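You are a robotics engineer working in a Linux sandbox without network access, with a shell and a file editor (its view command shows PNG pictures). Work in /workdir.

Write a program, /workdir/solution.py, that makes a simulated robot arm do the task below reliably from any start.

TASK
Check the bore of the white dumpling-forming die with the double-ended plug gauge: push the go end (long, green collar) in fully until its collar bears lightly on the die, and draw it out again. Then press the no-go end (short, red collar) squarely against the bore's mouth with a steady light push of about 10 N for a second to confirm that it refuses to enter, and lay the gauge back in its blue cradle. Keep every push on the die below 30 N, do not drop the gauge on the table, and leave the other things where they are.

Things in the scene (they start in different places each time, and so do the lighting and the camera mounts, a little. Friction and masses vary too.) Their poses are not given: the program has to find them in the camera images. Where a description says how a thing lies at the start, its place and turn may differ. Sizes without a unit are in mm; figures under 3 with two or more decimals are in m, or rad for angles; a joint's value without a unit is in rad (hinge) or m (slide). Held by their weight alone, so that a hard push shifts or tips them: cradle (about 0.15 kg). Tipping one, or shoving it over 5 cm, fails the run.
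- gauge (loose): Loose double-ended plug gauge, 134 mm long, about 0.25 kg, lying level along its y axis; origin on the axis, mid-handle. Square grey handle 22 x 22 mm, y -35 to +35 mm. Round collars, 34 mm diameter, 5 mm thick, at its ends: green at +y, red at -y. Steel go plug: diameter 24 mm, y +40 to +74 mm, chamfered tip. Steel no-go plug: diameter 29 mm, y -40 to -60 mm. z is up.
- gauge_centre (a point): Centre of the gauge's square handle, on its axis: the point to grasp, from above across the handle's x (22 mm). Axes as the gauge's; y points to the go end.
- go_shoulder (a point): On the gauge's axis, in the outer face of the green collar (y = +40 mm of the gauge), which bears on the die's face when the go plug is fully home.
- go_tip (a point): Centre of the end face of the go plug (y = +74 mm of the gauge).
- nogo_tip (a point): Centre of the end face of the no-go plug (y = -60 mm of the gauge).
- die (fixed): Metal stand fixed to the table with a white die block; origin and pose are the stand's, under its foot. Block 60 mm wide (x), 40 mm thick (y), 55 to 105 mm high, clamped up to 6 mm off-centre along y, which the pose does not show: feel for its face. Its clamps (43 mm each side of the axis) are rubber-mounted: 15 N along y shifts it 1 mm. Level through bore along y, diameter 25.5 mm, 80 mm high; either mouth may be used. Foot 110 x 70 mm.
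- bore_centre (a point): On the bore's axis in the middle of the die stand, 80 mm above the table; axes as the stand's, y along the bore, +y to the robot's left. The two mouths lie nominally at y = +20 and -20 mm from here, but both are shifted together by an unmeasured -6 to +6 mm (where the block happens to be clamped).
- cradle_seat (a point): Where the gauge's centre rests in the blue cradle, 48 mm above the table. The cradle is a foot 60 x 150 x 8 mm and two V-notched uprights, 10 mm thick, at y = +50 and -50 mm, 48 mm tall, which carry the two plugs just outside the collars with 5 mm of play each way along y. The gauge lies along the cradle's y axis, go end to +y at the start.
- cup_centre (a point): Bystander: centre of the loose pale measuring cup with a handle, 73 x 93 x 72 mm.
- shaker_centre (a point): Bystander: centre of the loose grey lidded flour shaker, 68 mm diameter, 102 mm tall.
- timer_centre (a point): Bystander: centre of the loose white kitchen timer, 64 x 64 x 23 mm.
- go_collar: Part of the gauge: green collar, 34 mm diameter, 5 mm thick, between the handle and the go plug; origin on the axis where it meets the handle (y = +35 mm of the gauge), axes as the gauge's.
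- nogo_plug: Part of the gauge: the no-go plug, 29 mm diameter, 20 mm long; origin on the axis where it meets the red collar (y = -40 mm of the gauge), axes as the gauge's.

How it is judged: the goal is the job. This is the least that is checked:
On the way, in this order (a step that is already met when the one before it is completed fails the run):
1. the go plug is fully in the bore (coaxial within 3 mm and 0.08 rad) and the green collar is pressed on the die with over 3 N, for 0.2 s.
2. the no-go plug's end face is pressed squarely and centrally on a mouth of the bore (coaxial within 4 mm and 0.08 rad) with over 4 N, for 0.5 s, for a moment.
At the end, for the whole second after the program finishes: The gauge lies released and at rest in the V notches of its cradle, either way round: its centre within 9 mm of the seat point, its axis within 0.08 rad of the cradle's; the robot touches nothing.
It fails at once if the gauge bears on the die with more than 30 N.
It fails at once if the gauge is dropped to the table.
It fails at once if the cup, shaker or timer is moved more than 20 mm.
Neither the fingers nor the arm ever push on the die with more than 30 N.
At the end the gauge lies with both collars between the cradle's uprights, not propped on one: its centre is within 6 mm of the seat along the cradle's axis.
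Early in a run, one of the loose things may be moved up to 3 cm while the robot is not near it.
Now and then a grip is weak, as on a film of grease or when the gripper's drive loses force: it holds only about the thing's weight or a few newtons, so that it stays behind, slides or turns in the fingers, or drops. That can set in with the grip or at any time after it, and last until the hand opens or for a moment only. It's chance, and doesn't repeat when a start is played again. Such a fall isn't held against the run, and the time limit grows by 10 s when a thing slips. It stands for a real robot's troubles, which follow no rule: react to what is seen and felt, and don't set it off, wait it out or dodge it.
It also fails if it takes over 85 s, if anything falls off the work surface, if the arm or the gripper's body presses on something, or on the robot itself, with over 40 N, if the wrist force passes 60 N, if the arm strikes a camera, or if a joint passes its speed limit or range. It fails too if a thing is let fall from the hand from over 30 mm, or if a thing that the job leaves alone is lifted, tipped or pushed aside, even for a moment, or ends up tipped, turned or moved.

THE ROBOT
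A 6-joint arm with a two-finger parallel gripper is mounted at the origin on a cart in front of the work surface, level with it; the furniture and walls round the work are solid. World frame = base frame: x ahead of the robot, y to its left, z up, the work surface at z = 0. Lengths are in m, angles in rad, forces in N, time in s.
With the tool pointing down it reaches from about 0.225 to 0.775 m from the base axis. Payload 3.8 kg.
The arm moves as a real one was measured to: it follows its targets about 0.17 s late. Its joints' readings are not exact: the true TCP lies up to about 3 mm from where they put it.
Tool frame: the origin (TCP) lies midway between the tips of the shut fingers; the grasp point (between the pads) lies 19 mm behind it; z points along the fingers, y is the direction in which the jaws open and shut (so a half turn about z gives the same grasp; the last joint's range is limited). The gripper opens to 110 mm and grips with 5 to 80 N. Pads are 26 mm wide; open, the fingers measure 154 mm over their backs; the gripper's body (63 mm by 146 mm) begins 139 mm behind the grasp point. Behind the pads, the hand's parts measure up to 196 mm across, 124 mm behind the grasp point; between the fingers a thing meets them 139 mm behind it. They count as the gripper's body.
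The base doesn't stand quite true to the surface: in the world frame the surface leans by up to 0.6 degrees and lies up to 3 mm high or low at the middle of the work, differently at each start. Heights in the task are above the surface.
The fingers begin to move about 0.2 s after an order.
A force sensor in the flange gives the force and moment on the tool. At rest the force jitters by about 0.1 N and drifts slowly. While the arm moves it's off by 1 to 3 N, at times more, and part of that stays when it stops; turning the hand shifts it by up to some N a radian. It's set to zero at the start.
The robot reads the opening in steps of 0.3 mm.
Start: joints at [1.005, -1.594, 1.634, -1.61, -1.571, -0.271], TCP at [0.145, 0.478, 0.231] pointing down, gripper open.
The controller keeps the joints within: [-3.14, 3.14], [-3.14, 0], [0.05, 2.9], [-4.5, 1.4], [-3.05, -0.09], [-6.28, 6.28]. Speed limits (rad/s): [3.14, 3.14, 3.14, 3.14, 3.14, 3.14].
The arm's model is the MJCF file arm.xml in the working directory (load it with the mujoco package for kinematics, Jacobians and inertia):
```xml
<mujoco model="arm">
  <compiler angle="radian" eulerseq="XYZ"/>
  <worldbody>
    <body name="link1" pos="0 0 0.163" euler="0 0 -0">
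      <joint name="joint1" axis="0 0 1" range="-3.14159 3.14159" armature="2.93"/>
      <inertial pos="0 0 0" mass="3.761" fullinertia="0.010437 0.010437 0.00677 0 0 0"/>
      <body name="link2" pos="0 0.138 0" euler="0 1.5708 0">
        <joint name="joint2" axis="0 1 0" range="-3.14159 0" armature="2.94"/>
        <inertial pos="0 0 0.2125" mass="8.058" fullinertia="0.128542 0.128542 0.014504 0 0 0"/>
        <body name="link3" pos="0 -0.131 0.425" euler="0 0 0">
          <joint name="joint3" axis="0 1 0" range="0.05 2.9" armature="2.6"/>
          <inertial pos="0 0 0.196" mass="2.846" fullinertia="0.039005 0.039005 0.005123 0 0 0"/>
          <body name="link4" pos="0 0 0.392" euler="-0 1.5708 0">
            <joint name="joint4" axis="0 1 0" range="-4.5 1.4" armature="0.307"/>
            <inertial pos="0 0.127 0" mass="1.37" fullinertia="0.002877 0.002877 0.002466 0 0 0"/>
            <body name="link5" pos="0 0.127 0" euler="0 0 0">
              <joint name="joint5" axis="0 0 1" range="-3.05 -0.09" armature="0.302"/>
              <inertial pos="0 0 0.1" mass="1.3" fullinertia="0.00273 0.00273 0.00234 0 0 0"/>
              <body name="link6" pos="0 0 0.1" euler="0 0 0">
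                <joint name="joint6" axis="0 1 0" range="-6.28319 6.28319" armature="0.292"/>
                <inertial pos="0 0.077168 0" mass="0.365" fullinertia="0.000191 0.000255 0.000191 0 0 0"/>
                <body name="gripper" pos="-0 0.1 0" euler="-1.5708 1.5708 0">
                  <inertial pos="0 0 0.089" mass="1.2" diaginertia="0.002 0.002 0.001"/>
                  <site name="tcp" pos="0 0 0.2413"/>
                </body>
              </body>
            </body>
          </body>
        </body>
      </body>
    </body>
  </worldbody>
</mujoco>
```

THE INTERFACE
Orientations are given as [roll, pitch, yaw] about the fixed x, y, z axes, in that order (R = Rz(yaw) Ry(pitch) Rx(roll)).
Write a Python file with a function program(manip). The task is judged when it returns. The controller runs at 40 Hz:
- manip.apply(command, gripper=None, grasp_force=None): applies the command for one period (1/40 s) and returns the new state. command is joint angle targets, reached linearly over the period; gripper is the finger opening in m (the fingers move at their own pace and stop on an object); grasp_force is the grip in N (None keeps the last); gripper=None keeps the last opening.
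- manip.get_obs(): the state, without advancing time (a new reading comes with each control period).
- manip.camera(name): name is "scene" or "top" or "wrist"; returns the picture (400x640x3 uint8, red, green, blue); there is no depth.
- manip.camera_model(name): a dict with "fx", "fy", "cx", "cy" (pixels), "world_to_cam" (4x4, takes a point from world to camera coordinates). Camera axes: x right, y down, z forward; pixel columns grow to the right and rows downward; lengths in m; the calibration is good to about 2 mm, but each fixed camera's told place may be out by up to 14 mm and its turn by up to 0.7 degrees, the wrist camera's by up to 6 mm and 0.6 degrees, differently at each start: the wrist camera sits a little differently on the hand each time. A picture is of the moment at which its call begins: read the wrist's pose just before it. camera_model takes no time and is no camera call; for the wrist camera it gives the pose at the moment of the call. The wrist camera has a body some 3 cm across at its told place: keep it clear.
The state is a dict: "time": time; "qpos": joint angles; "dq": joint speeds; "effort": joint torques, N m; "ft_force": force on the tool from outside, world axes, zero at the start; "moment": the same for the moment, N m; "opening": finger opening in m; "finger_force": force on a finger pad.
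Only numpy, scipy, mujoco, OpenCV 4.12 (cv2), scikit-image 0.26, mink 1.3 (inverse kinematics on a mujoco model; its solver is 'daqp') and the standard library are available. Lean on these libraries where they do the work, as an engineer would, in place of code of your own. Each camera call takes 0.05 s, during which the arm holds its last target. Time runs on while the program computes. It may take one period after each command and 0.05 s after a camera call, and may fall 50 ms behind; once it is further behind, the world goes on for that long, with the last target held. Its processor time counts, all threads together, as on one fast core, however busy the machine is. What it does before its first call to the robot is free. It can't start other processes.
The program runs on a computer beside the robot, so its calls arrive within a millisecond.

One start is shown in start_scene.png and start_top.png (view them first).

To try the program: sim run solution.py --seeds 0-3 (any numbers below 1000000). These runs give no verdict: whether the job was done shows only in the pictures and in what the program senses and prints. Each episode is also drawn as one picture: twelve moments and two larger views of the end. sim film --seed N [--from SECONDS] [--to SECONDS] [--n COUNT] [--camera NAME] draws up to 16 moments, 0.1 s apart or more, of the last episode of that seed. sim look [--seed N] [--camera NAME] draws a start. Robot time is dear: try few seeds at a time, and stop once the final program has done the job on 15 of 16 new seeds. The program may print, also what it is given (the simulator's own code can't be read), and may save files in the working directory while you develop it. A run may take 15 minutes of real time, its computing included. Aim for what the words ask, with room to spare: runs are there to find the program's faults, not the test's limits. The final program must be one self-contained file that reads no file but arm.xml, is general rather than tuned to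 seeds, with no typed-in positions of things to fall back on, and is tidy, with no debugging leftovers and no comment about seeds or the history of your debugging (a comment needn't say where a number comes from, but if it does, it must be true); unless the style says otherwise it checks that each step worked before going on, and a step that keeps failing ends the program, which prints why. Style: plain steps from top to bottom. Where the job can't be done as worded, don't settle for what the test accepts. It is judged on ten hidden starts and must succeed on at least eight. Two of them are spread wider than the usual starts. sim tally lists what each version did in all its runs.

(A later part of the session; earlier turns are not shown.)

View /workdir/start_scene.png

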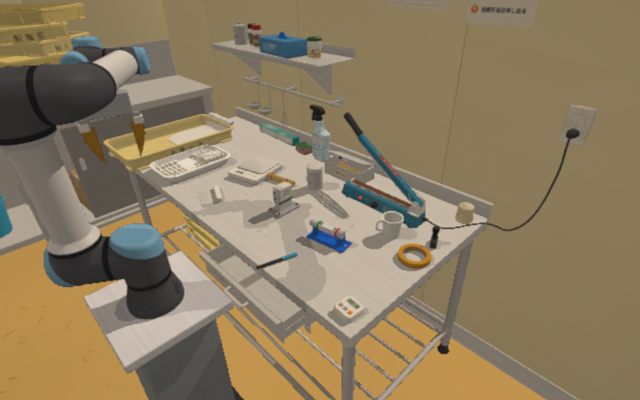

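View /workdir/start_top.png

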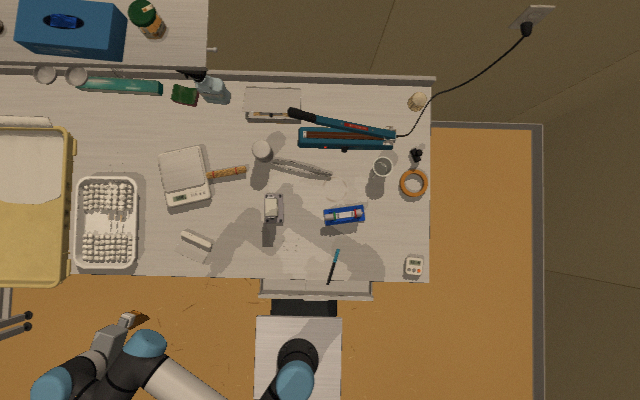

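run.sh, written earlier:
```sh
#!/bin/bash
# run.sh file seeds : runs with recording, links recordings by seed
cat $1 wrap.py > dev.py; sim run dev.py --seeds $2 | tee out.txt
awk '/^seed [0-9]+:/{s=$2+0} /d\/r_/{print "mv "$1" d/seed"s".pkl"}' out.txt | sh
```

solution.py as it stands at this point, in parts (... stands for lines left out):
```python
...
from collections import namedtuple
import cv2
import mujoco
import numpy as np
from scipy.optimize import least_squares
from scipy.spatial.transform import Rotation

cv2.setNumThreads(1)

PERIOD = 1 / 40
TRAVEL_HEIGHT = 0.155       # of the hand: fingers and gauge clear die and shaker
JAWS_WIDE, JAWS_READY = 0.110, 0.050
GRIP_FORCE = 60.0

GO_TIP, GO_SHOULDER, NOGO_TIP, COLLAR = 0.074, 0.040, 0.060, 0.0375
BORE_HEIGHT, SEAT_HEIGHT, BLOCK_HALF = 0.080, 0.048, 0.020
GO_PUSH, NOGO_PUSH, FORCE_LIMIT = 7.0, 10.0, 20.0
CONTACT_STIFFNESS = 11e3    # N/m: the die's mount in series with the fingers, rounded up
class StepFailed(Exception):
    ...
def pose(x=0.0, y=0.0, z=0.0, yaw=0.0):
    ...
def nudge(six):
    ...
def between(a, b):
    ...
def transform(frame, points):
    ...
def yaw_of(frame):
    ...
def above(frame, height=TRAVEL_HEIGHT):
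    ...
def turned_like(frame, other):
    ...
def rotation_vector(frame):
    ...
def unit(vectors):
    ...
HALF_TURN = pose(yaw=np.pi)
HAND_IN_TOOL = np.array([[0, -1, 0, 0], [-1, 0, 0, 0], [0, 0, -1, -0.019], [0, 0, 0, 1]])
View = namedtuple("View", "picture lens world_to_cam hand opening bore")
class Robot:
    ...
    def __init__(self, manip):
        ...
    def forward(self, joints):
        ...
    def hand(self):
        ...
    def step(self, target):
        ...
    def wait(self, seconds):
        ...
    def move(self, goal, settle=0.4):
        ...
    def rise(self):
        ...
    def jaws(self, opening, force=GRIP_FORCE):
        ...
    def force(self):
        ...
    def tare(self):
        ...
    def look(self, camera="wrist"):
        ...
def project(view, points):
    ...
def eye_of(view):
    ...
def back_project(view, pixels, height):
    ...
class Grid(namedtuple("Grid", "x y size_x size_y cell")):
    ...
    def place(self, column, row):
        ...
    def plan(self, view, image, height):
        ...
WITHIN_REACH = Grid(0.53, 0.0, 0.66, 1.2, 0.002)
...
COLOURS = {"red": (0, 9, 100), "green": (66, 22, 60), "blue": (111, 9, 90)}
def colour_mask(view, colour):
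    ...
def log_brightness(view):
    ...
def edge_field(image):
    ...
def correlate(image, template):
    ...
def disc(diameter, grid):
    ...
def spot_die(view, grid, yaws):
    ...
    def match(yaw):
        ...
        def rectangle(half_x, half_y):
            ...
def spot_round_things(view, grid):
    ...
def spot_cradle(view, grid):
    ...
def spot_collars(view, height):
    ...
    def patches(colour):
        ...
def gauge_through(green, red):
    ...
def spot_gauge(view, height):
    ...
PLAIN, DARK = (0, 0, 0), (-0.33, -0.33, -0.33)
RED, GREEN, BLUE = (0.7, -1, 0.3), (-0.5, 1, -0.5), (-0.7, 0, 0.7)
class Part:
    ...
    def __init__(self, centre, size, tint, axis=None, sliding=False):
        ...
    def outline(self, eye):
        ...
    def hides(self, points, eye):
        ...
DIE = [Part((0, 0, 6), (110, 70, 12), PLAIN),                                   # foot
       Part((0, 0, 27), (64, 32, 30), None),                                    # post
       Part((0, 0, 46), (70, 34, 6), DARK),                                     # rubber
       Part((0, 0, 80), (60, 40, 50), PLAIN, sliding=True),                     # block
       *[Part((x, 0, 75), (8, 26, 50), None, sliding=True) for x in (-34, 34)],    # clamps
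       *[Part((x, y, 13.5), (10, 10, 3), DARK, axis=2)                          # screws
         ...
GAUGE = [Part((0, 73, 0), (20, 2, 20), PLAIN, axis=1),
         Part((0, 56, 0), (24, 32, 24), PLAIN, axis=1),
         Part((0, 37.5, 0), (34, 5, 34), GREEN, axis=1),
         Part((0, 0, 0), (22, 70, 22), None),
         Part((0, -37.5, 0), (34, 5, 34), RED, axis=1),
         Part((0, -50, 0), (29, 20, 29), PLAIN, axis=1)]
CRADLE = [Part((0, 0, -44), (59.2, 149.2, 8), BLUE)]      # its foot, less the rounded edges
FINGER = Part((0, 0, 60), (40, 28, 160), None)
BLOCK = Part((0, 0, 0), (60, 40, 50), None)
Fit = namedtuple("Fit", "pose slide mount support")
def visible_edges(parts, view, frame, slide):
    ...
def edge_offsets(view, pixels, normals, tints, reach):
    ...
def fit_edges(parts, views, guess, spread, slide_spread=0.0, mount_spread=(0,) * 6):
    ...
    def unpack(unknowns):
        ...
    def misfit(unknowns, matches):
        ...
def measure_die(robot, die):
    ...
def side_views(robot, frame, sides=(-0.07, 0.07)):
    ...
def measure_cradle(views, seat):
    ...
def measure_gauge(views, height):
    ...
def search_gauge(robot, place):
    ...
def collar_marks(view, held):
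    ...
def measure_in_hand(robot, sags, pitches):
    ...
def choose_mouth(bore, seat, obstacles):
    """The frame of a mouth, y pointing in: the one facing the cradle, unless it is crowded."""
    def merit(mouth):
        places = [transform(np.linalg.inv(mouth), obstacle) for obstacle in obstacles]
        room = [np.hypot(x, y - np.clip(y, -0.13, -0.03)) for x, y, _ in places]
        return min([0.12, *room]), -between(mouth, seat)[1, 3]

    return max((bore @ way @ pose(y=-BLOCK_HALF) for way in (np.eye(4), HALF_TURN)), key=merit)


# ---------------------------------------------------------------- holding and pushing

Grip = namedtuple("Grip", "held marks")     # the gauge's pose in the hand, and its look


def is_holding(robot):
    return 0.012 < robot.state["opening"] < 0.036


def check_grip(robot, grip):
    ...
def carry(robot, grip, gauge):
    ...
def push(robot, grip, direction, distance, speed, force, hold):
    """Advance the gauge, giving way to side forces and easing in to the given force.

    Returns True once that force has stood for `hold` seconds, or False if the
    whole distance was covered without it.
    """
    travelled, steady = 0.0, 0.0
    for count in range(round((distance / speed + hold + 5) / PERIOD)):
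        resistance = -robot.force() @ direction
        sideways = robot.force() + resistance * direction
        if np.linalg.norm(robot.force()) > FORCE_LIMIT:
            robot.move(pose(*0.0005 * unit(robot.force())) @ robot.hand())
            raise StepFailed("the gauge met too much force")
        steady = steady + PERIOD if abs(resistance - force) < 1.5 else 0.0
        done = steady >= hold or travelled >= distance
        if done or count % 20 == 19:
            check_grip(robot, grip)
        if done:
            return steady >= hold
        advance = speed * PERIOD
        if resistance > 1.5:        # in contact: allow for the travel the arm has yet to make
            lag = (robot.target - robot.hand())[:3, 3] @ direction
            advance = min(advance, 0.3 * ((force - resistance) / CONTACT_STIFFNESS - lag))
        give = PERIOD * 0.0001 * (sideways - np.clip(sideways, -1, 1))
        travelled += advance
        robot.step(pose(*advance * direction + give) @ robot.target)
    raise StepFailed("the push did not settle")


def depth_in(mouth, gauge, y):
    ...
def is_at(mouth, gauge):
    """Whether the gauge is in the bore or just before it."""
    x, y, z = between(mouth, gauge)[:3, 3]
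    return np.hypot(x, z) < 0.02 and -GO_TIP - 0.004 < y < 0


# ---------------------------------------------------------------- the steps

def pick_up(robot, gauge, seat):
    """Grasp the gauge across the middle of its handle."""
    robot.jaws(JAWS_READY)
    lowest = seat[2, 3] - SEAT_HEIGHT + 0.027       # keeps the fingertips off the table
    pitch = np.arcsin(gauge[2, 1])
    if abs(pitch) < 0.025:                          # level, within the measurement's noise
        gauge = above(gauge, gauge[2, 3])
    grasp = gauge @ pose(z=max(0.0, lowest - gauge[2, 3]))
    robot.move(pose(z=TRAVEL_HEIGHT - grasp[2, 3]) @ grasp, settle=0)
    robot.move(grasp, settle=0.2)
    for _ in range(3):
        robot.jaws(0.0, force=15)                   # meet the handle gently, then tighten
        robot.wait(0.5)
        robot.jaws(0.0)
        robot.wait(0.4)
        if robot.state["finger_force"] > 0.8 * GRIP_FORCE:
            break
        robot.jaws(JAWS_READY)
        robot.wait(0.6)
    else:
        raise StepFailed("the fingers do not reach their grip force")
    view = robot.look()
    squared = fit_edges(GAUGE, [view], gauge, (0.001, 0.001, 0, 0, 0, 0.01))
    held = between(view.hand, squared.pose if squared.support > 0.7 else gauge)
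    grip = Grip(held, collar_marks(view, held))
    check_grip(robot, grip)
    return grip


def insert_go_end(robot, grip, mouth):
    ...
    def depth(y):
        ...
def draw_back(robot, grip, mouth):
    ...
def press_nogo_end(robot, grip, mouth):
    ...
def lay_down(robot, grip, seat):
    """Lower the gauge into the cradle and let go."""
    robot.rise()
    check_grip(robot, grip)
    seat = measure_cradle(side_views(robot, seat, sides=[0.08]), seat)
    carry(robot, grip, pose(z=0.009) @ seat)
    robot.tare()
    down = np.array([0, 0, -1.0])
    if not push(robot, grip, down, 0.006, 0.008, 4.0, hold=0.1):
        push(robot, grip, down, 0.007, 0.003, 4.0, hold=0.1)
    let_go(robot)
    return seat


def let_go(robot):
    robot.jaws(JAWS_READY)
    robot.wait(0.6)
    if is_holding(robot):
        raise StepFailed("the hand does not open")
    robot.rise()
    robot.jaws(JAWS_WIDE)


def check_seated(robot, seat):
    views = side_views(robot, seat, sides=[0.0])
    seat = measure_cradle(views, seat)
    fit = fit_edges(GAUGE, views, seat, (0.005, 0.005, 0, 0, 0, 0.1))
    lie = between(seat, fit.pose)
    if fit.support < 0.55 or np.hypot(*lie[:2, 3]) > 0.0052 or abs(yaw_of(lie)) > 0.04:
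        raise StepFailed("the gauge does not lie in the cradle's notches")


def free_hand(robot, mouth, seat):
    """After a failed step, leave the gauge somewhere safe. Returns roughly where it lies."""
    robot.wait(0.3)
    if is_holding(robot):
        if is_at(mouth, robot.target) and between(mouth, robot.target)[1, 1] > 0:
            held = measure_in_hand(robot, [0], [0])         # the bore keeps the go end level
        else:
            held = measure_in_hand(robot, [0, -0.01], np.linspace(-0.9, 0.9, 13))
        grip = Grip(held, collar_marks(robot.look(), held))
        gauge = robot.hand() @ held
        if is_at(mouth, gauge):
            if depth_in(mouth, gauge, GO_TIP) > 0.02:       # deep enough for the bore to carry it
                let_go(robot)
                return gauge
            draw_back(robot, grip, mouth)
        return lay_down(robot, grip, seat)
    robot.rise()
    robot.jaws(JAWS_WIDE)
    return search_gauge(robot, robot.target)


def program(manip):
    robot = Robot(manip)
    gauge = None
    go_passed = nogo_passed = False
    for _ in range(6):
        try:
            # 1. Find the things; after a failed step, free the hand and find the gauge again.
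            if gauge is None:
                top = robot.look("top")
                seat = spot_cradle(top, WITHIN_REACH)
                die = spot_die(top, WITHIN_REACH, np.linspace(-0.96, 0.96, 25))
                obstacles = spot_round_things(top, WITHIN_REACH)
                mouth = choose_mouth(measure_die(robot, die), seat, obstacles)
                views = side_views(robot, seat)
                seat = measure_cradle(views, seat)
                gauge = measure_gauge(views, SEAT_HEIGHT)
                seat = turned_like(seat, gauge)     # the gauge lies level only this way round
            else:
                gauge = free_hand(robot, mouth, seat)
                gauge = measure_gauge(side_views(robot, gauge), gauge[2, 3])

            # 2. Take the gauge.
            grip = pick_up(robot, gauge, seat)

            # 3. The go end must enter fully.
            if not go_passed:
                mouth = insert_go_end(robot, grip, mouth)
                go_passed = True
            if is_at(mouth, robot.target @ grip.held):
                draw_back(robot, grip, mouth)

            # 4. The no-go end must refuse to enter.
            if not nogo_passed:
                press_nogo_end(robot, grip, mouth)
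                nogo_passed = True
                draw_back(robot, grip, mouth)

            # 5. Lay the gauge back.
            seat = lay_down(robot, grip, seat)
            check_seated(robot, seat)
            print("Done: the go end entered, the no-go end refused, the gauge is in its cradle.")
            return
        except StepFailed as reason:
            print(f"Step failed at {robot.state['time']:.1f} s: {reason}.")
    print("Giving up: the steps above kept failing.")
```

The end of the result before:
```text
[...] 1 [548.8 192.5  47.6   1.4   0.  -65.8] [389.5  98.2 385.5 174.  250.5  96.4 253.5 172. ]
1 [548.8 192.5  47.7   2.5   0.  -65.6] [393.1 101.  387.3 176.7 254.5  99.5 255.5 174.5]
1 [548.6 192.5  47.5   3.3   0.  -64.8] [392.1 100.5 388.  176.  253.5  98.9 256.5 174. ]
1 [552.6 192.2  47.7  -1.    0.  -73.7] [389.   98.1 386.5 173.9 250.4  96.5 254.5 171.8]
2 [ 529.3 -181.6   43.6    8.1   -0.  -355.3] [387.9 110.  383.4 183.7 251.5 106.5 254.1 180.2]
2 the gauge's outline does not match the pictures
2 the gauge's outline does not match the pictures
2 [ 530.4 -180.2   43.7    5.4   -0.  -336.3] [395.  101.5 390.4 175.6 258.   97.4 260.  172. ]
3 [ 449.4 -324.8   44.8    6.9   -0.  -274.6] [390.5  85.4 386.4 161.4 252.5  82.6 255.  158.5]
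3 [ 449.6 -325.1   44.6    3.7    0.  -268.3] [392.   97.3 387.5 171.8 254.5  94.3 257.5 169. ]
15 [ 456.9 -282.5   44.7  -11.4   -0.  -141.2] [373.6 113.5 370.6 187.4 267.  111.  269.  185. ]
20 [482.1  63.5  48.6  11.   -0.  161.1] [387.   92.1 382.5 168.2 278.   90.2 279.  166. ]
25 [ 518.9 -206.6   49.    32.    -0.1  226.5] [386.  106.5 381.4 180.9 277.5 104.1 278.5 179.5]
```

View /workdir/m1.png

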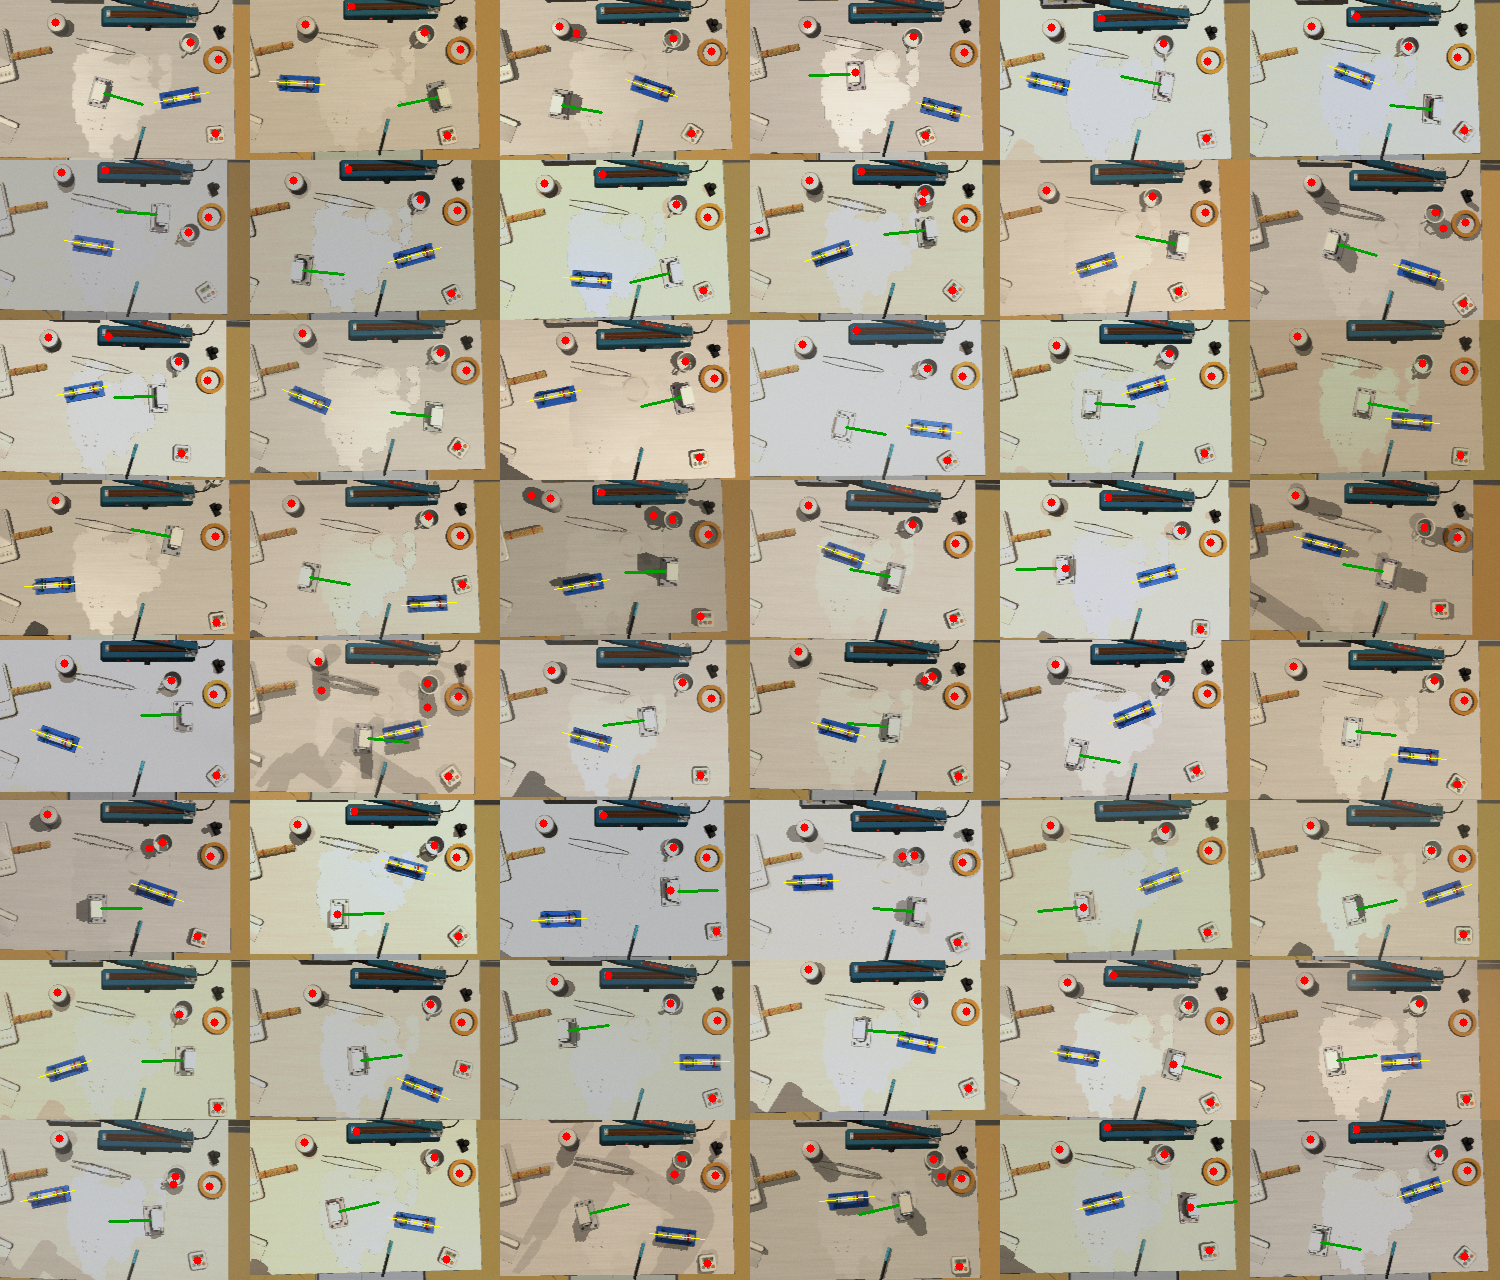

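```bash
cd /workdir; cat > ed.py <<'E'
s=open('solution.py').read()
def rep(a,b):
    global s
    assert s.count(a)==1,(s.count(a),a)
    s=s.replace(a,b)
def block(a,b,new):
    global s
    i=s.index(a);j=s.index(b,i) if b else len(s);s=s[:i]+new+s[j:]
def save(): open('solution.py','w').write(s)
E
python - <<'E'
from ed import *
rep('''    def merit(mouth):
''','''    obstacles = [place for place in obstacles if np.hypot(*place[:2] - bore[:2, 3]) > 0.055]

    def merit(mouth):
''')
rep("min([0.12, *room])","min([0.11, *room])")
rep("0.110, 0.050","0.110, 0.044")
rep("# ---------------------------------------------------------------- holding",'''def choose_grasp(gauge, bore, seat):
    """A hand pose on the handle whose fingers miss the table, the die and the uprights."""
    fingers = [(side * (JAWS_READY / 2 + x), y, z) for side in (-1, 1) for x in (0, 0.011, 0.022)
               for y in (-0.013, 0, 0.013) for z in np.arange(-0.019, 0.1, 0.01)]
    boxes = [(bore @ pose(z=-0.025), (0.046, 0.023, 0.055)),
             *[(seat @ pose(y=y, z=-0.024), (0.026, 0.008, 0.026)) for y in (-0.05, 0.05)]]
    lift = max(0.0, seat[2, 3] - SEAT_HEIGHT + 0.029 - gauge[2, 3])
    for lean in (0, 0.25, -0.25):
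        for y in (0, -0.012, 0.012):
            grasp = gauge @ nudge([0, y, 0, 0, lean, 0]) @ pose(z=lift)
            if not any(np.all(abs(transform(between(box, grasp), fingers)) < half, axis=1).any()
                       for box, half in boxes):
                return grasp
    raise StepFailed("there is no room for the fingers round the gauge")


# ---------------------------------------------------------------- holding''')
block("Grip = named","def carry",'''# The gauge's pose in the hand, how it looked and felt then, and by how many pixels it may shift.
Grip = namedtuple("Grip", "held marks force tolerance")


def is_holding(robot):
    return 0.012 < robot.state["opening"] < 0.036


def check_grip(robot, grip):
    if not is_holding(robot):
        raise StepFailed("the gauge is not in the hand")
    if robot.state["finger_force"] < 0.8 * grip.force:
        raise StepFailed("the grip has lost force")
    if not np.all(abs(collar_marks(robot.look(), grip.held) - grip.marks) < grip.tolerance):
        raise StepFailed("the gauge slipped in the fingers")


''')
rep("if done or count % 20 == 19:","if grip and (done or count % 20 == 19):")
rep("whole distance was covered without it.","whole distance was covered without it. The grip, if given, is watched on the way.")
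block("def pick_up","    robot.move(pose(z=TRAVEL_HEIGHT - grasp",'''def pick_up(robot, gauge, seat):
    """Grasp the gauge across its handle."""
    if abs(gauge[2, 1]) < 0.025:                    # level, within the measurement's noise
        gauge = above(gauge, gauge[2, 3])
    grasp = choose_grasp(gauge, robot.bore, seat)
    robot.jaws(JAWS_READY)
''')
rep("Grip(held, collar_marks(view, held))","Grip(held, collar_marks(view, held), GRIP_FORCE, tolerance=1.5)")
rep("Grip(held, collar_marks(robot.look(), held))","Grip(held, collar_marks(robot.look(), held), force=0.0, tolerance=4.0)")
block("    down = np.array([0, 0, -1.0])","    let_go(robot)","    push(robot, None, np.array([0, 0, -1.0]), 0.013, 0.005, 4.0, hold=0.1)\n")
rep("carry(robot, grip, pose(z=0.009) @ seat)","carry(robot, grip, pose(z=0.008) @ seat)")
block("def check_seated","def free_hand",'''def is_seated(robot, seat):
    """Look whether the gauge lies in the notches with both collars between the uprights."""
    views = side_views(robot, seat, sides=[0.0])
    seat = measure_cradle(views, seat)
    fit = fit_edges(GAUGE, views, seat, (0.005, 0.005, 0, 0, 0, 0.1))
    lie = between(seat, fit.pose)
    return fit.support > 0.6 and np.hypot(*lie[:2, 3]) < 0.0052 and abs(yaw_of(lie)) < 0.04


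''')
rep("[0, -0.01], np.linspace(-0.9, 0.9, 13)","[0, -0.01, -0.02], np.linspace(-0.6, 0.6, 9)")
rep("for _ in range(6):\n        try:","for _ in range(8):\n        try:")
rep('''                gauge = free_hand(robot, mouth, seat)
''','''                gauge = free_hand(robot, mouth, seat)
                near_seat = np.linalg.norm(between(seat, gauge)[:3, 3]) < 0.04
                if nogo_passed and near_seat and is_seated(robot, seat):
                    break
''')
block("            check_seated(robot, seat)",None,'''            if not is_seated(robot, seat):
                raise StepFailed("the gauge does not lie in the cradle's notches")
            break
        except StepFailed as reason:
            print(f"Step failed at {robot.state['time']:.1f} s: {reason}.")
    else:
        print("Giving up: the steps above kept failing.")
        return
    print("Done: the go end entered, the no-go end refused, the gauge is in its cradle.")
''')
save()
E
./run.sh solution.py 3-6
```

```text
seed 3: stopped at 85.00 s: out of time (85.0 s, 1.56 s of it while the program computed)
  peaks (forces smoothed over 0.04 s; joint_speed as a share of its limit): {'wrist_N': 5.79, 'joint_speed': 0.79}
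  printed:
     8.0 DIE [583.6  -1.7  -0.5  -6.  -12.   41.2] sup 0.95 cpu 0.14 slide 2.4 [ 1.1 -1.9  0.  -6.2 -5.4 13.7]
     11.4 CRADLE [ 449.8 -324.9   43.8    0.     0.  -272. ] sup 0.91 cpu 0.03
       gauge [ 449.4 -324.8   44.6    7.9   -0.  -274.4] [0.93, 0.93, 0.92, 0.93, 0.93]
     14.3 GAUGE [ 0.   0.3 -0.   0.   0.1  6.5] sup 0.97 cpu 0.02
     19.9 push False moved [-0.1 10.   0. ] peak [ 0.9 -1.4 -0.9] end [ 0.3 -0.7 -0.5] marks [0.1 0.1]
     22.0 push False moved [-0.2 26.2 -0. ] peak [ 0.8 -1.4 -1.8] end [ 0.1 -0.5 -1.1] marks [0.1 0. ]
     30.9 push exc moved [-0.   3.5 -0. ] peak [ 1.  -3.7 -1.3] end [ 0.7 -3.3 -0.8] marks [0.3 0.1]
    Step failed at 30.9 s: the push did not settle.
       in hand [  0.3   0.1  -0.5 -14.8   0.    4.1] 0.9655172413793104 59.91611018049298
       gauge [584.8 -59.9  75.   73.9   0.2  42.5] [0.88, 0.85, 0.85, 0.86, 0.85]
     37.7 GAUGE [ 0.1  0.3 -0.1  0.1  0.3  3.8] sup 0.98 cpu 0.02
     38.9 push False moved [0. 0. 0.] peak [ 0.4 -0.7 -0.9] end [ 0.4 -0.7 -0.9] marks [0.  0.2]
     47.7 push exc moved [-0.   3.8  0. ] peak [-0.9 -3.5  0.9] end [-0.5 -3.1 -0.4] marks [0.2 0.3]
    Step failed at 47.7 s: the push did not settle.
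       in hand [  0.3  -0.1  -0.9 -21.1   0.    2.7] 1.0 59.89438419093858
       gauge [584.8 -59.9  74.6  67.1   0.8  44.6] [0.87, 0.87, 0.87, 0.87, 0.89]
     54.5 GAUGE [ 0.2  0.1 -0.1  0.   0.4  2.9] sup 0.93 cpu 0.02
     55.6 push False moved [0. 0. 0.] peak [-0.6  0.6 -0.2] end [-0.6  0.6 -0.2] marks [0.2 0.4]
     64.5 push exc moved [-0.   3.8  0. ] peak [ 0.9 -3.7 -0.8] end [ 0.4 -3.1 -0.4] marks [0.2 0.4]
    Step failed at 64.5 s: the push did not settle.
       in hand [  0.2  -0.2  -1.  -17.6   0.    2.6] 1.0 59.86892689426895
       gauge [584.9 -59.9  74.4  62.6  -0.7  45.6] [0.85, 0.86, 0.87, 0.86, 0.85]
     71.3 GAUGE [ 0.2  0.1 -0.1  0.   0.3  3.2] sup 0.95 cpu 0.02
     72.4 push False moved [0. 0. 0.] peak [ 0.4  0.3 -1.6] end [ 0.4  0.3 -1.6] marks [0.2 0.2]
     81.3 push exc moved [-0.   3.7  0. ] peak [-0.6 -4.1 -0.9] end [-0.2 -3.6 -0.5] marks [0.3 0.1]
    Step failed at 81.3 s: the push did not settle.
       in hand [  0.2  -0.1  -0.6 -15.1   0.    3.1] 1.0 59.87942853818822
    d/r_6b65529f.pkl
seed 4: stopped at 85.00 s: out of time (85.0 s, 1.6 s of it while the program computed)
  peaks (forces smoothed over 0.04 s; joint_speed as a share of its limit): {'wrist_N': 3.7, 'joint_speed': 0.79}
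  printed:
     8.3 DIE [ 568.9 -236.7   -2.2   -6.1    3.6 -210.3] sup 0.85 cpu 0.15 slide 3.6 [  0.2  -5.1   0.  -15.6  -0.9   9.6]
     11.5 CRADLE [ 591.1  197.1   45.3    0.     0.  -260.9] sup 0.91 cpu 0.03
       gauge [ 591.   196.6   45.5   12.2    0.  -262.6] [0.9, 0.91, 0.9, 0.91, 0.91]
     14.4 GAUGE [ 0.3 -0.6 -0.  -0.   0.   6.1] sup 0.86 cpu 0.02
     20.9 push False moved [-0.1 10.1 -0. ] peak [ 0.8 -2.1  1. ] end [ 0.4 -0.9  1. ] marks [0.4 0.2]
     24.1 push False moved [-0.2 26.1  0. ] peak [ 1.3 -2.1  1.6] end [ 0.3 -0.8  1.1] marks [0.4 0.2]
     33.0 push exc moved [-0.   0.5  0.2] peak [ 1.2 -3.5  1.8] end [ 0.6 -3.3  0.8] marks [0.6 0.2]
    Step failed at 33.0 s: the push did not settle.
       in hand [ 0.4 -0.8 -1.4  0.5 -0.   3.4] 0.5111111111111111 59.99731160371084
       gauge [ 583.  -171.1   74.1   72.9   -0.6 2931.3] [0.81, 0.8, 0.83, 0.79, 0.8]
     39.8 GAUGE [ 0.3 -0.7 -0.  -0.   0.1  5.1] sup 0.69 cpu 0.02
     41.1 push False moved [-0.   2.1 -0. ] peak [ 0.5 -0.6 -0.6] end [ 0.5 -0.3 -0.6] marks [0. 0.]
     50.0 push exc moved [-0.   1.2 -0. ] peak [ 0.7 -3.2  0.9] end [ 0.4 -2.8  0.3] marks [0.1 0.1]
    Step failed at 50.0 s: the push did not settle.
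       in hand [ 0.4 -0.8 -1.1  3.9 -0.   3.9] 0.5 59.98602071062123
       gauge [ 583.2 -171.1   73.9   69.    -0.7 2934.7] [0.8, 0.81, 0.83, 0.79, 0.8]
     56.8 GAUGE [ 0.3 -0.8  0.  -0.   0.3 -0.4] sup 0.71 cpu 0.02
     58.1 push False moved [ 0.   3.1 -0. ] peak [ 0.2  0.5 -0.3] end [ 0.2  0.5 -0.1] marks [0.  0.1]
     67.0 push exc moved [0.  0.3 0.1] peak [ 1.3 -3.   1.5] end [ 0.7 -2.1  1. ] marks [0.1 0.2]
    Step failed at 67.0 s: the push did not settle.
       in hand [ 0.2 -0.6 -0.6 12.5 -0.   1.5] 0.5 59.97346919294898
       gauge [ 583.  -171.    74.5   80.3   -0.8 2934.2] [0.86, 0.87, 0.84, 0.87, 0.83]
     73.8 GAUGE [ 0.5 -0.4  0.   0.   0.2  2.3] sup 0.69 cpu 0.01
     75.0 push False moved [-0.   2.1  0. ] peak [ 0.3 -1.3 -0.2] end [ 0.  -1.2 -0.1] marks [0.7 0.1]
     83.9 push exc moved [0.  1.2 0. ] peak [ 1.  -3.3  1.4] end [ 0.5 -2.8  0.9] marks [0.8 0.1]
    Step failed at 83.9 s: the push did not settle.
       in hand [  0.2  -5.6  -9.8 -93.1   0.    0.7] 0.5769230769230769 59.99607869904139
    d/r_991de5ab.pkl
seed 5: stopped at 85.00 s: out of time (85.0 s, 1.61 s of it while the program computed)
  peaks (forces smoothed over 0.04 s; joint_speed as a share of its limit): {'wrist_N': 3.67, 'joint_speed': 0.79}
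  printed:
     8.3 DIE [ 461.5 -302.    -5.8    8.8   -0.1 -108. ] sup 0.96 cpu 0.15 slide -5.1 [-0.8 -1.1  0.  -3.7 -0.8 19. ]
     11.3 CRADLE [ 594.6   -5.2   44.     0.     0.  -364.8] sup 0.91 cpu 0.03
       gauge [ 594.2   -6.7   44.2   10.7   -0.  -365.6] [0.92, 0.91, 0.91, 0.91, 0.92]
     14.1 GAUGE [ 0.2  0.3 -0.   0.   0.1  7.9] sup 0.82 cpu 0.02
     20.3 push False moved [-0.1 10.   0. ] peak [-0.8 -0.8  0.8] end [ 0.1 -0.4  0.4] marks [0.4 0.2]
     22.4 push False moved [-0.2 26.2  0. ] peak [-0.9 -1.3  1. ] end [-0.3 -0.9  0.4] marks [0.4 0.2]
     31.3 push exc moved [-0.   2.8  0. ] peak [ 0.7 -3.1  1.4] end [ 0.4 -2.5  0.9] marks [0.4 0.1]
    Step failed at 31.3 s: the push did not settle.
       in hand [ 0.4  0.7 -0.1  4.4 -0.   3.4] 0.7 59.946987169096246
       gauge [ 467.4 -246.9   70.1   53.2   -0.5 3033. ] [0.78, 0.8, 0.81, 0.77, 0.8]
     38.1 GAUGE [ 0.4 -0.3  0.  -0.   0.3  4.4] sup 0.76 cpu 0.02
     39.3 push False moved [-0.   0.7 -0. ] peak [ 0.3 -0.2  0.2] end [ 0.3  0.1 -0.1] marks [0.1 0. ]
     48.1 push exc moved [-0.   2.7  0.1] peak [ 0.9 -3.4  2.3] end [ 0.3 -2.4  0.9] marks [0.1 0.1]
    Step failed at 48.1 s: the push did not settle.
       in hand [ 0.3 -0.4 -0.5  1.2 -0.   4.4] 0.7272727272727273 59.919478485553554
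       gauge [ 467.2 -246.9   70.5   60.8   -0.4 3034. ] [0.83, 0.83, 0.84, 0.82, 0.84]
     55.0 GAUGE [ 0.4 -0.   0.  -0.   0.2  4.9] sup 0.73 cpu 0.02
     56.1 push False moved [-0.   0.3 -0. ] peak [-0.2 -0.1  0.1] end [-0.2 -0.1  0.1] marks [0.2 0.2]
     65.0 push exc moved [-0.   3.1  0. ] peak [-0.8 -3.2  1.3] end [-0.1 -2.7  0.7] marks [0.2 0.2]
    Step failed at 65.0 s: the push did not settle.
       in hand [ 0.4 -0.1 -0.3  5.7 -0.   3.7] 0.7096774193548387 59.84672937594951
       gauge [ 467.  -247.    70.2   55.7    0.1 3034.2] [0.81, 0.79, 0.8, 0.79, 0.81]
     71.9 GAUGE [ 0.3 -0.2 -0.   0.   0.1  6.2] sup 0.76 cpu 0.02
     73.0 push False moved [-0.   0.3  0. ] peak [-0.1 -0.2 -0.1] end [-0.1 -0.2 -0.1] marks [0.1 0.1]
     81.9 push exc moved [-0.  3.  0.] peak [-0.5 -3.3  1.1] end [-0.1 -2.9  0.9] marks [0.1 0.2]
    Step failed at 81.9 s: the push did not settle.
       in hand [ 0.4 -0.4 -0.3  1.2 -0.   4. ] 0.696969696969697 59.569251849829925
    d/r_d1163af0.pkl
seed 6: stopped at 33.53 s: the force at the wrist passed 60 N (33.53 s, 1.2 s of it while the program computed)
  peaks (forces smoothed over 0.04 s; joint_speed as a share of its limit): {'wrist_N': 70.65, 'joint_speed': 0.81}
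  printed:
     8.3 DIE [ 654.  -221.     5.1   -5.5    5.1  -63.8] sup 0.92 cpu 0.14 slide 1.9 [ 0.4 -1.9  0.  -7.  -2.1 11.7]
     11.3 CRADLE [ 541.4   33.9   53.5    0.     0.  -138.1] sup 0.91 cpu 0.03
       gauge [ 542.    35.2   53.9    6.4   -0.  -137.7] [0.89, 0.89, 0.9, 0.89, 0.89]
     14.2 GAUGE [ 0.2  0.4 -0.   0.   0.   6.8] sup 0.88 cpu 0.02
     20.3 push False moved [-0.1 10.   0. ] peak [-0.7 -1.1  0.7] end [ 0.1 -0.6  0.4] marks [0.  0.1]
     22.4 push False moved [-0.2 26.2  0. ] peak [ 1.  -1.   1.1] end [ 0.6 -0.5  0.3] marks [0.  0.1]
     31.2 push exc moved [-0.   2.8  0. ] peak [ 1.  -2.8  1. ] end [ 0.8 -2.2  0.6] marks [0.  0.1]
    Step failed at 31.2 s: the push did not settle.
       in hand [ 0.5  0.6  0.  -6.5  0.   4.2] 0.9655172413793104 59.9368558999231
    d/r_bac43ca7.pkl
seed 3 drawn, picture: /workdir/pics/film_15_3.png
seed 4 drawn, picture: /workdir/pics/film_15_4.png
seed 5 drawn, picture: /workdir/pics/film_15_5.png
seed 6 drawn, picture: /workdir/pics/film_15_6.png
4 run
```

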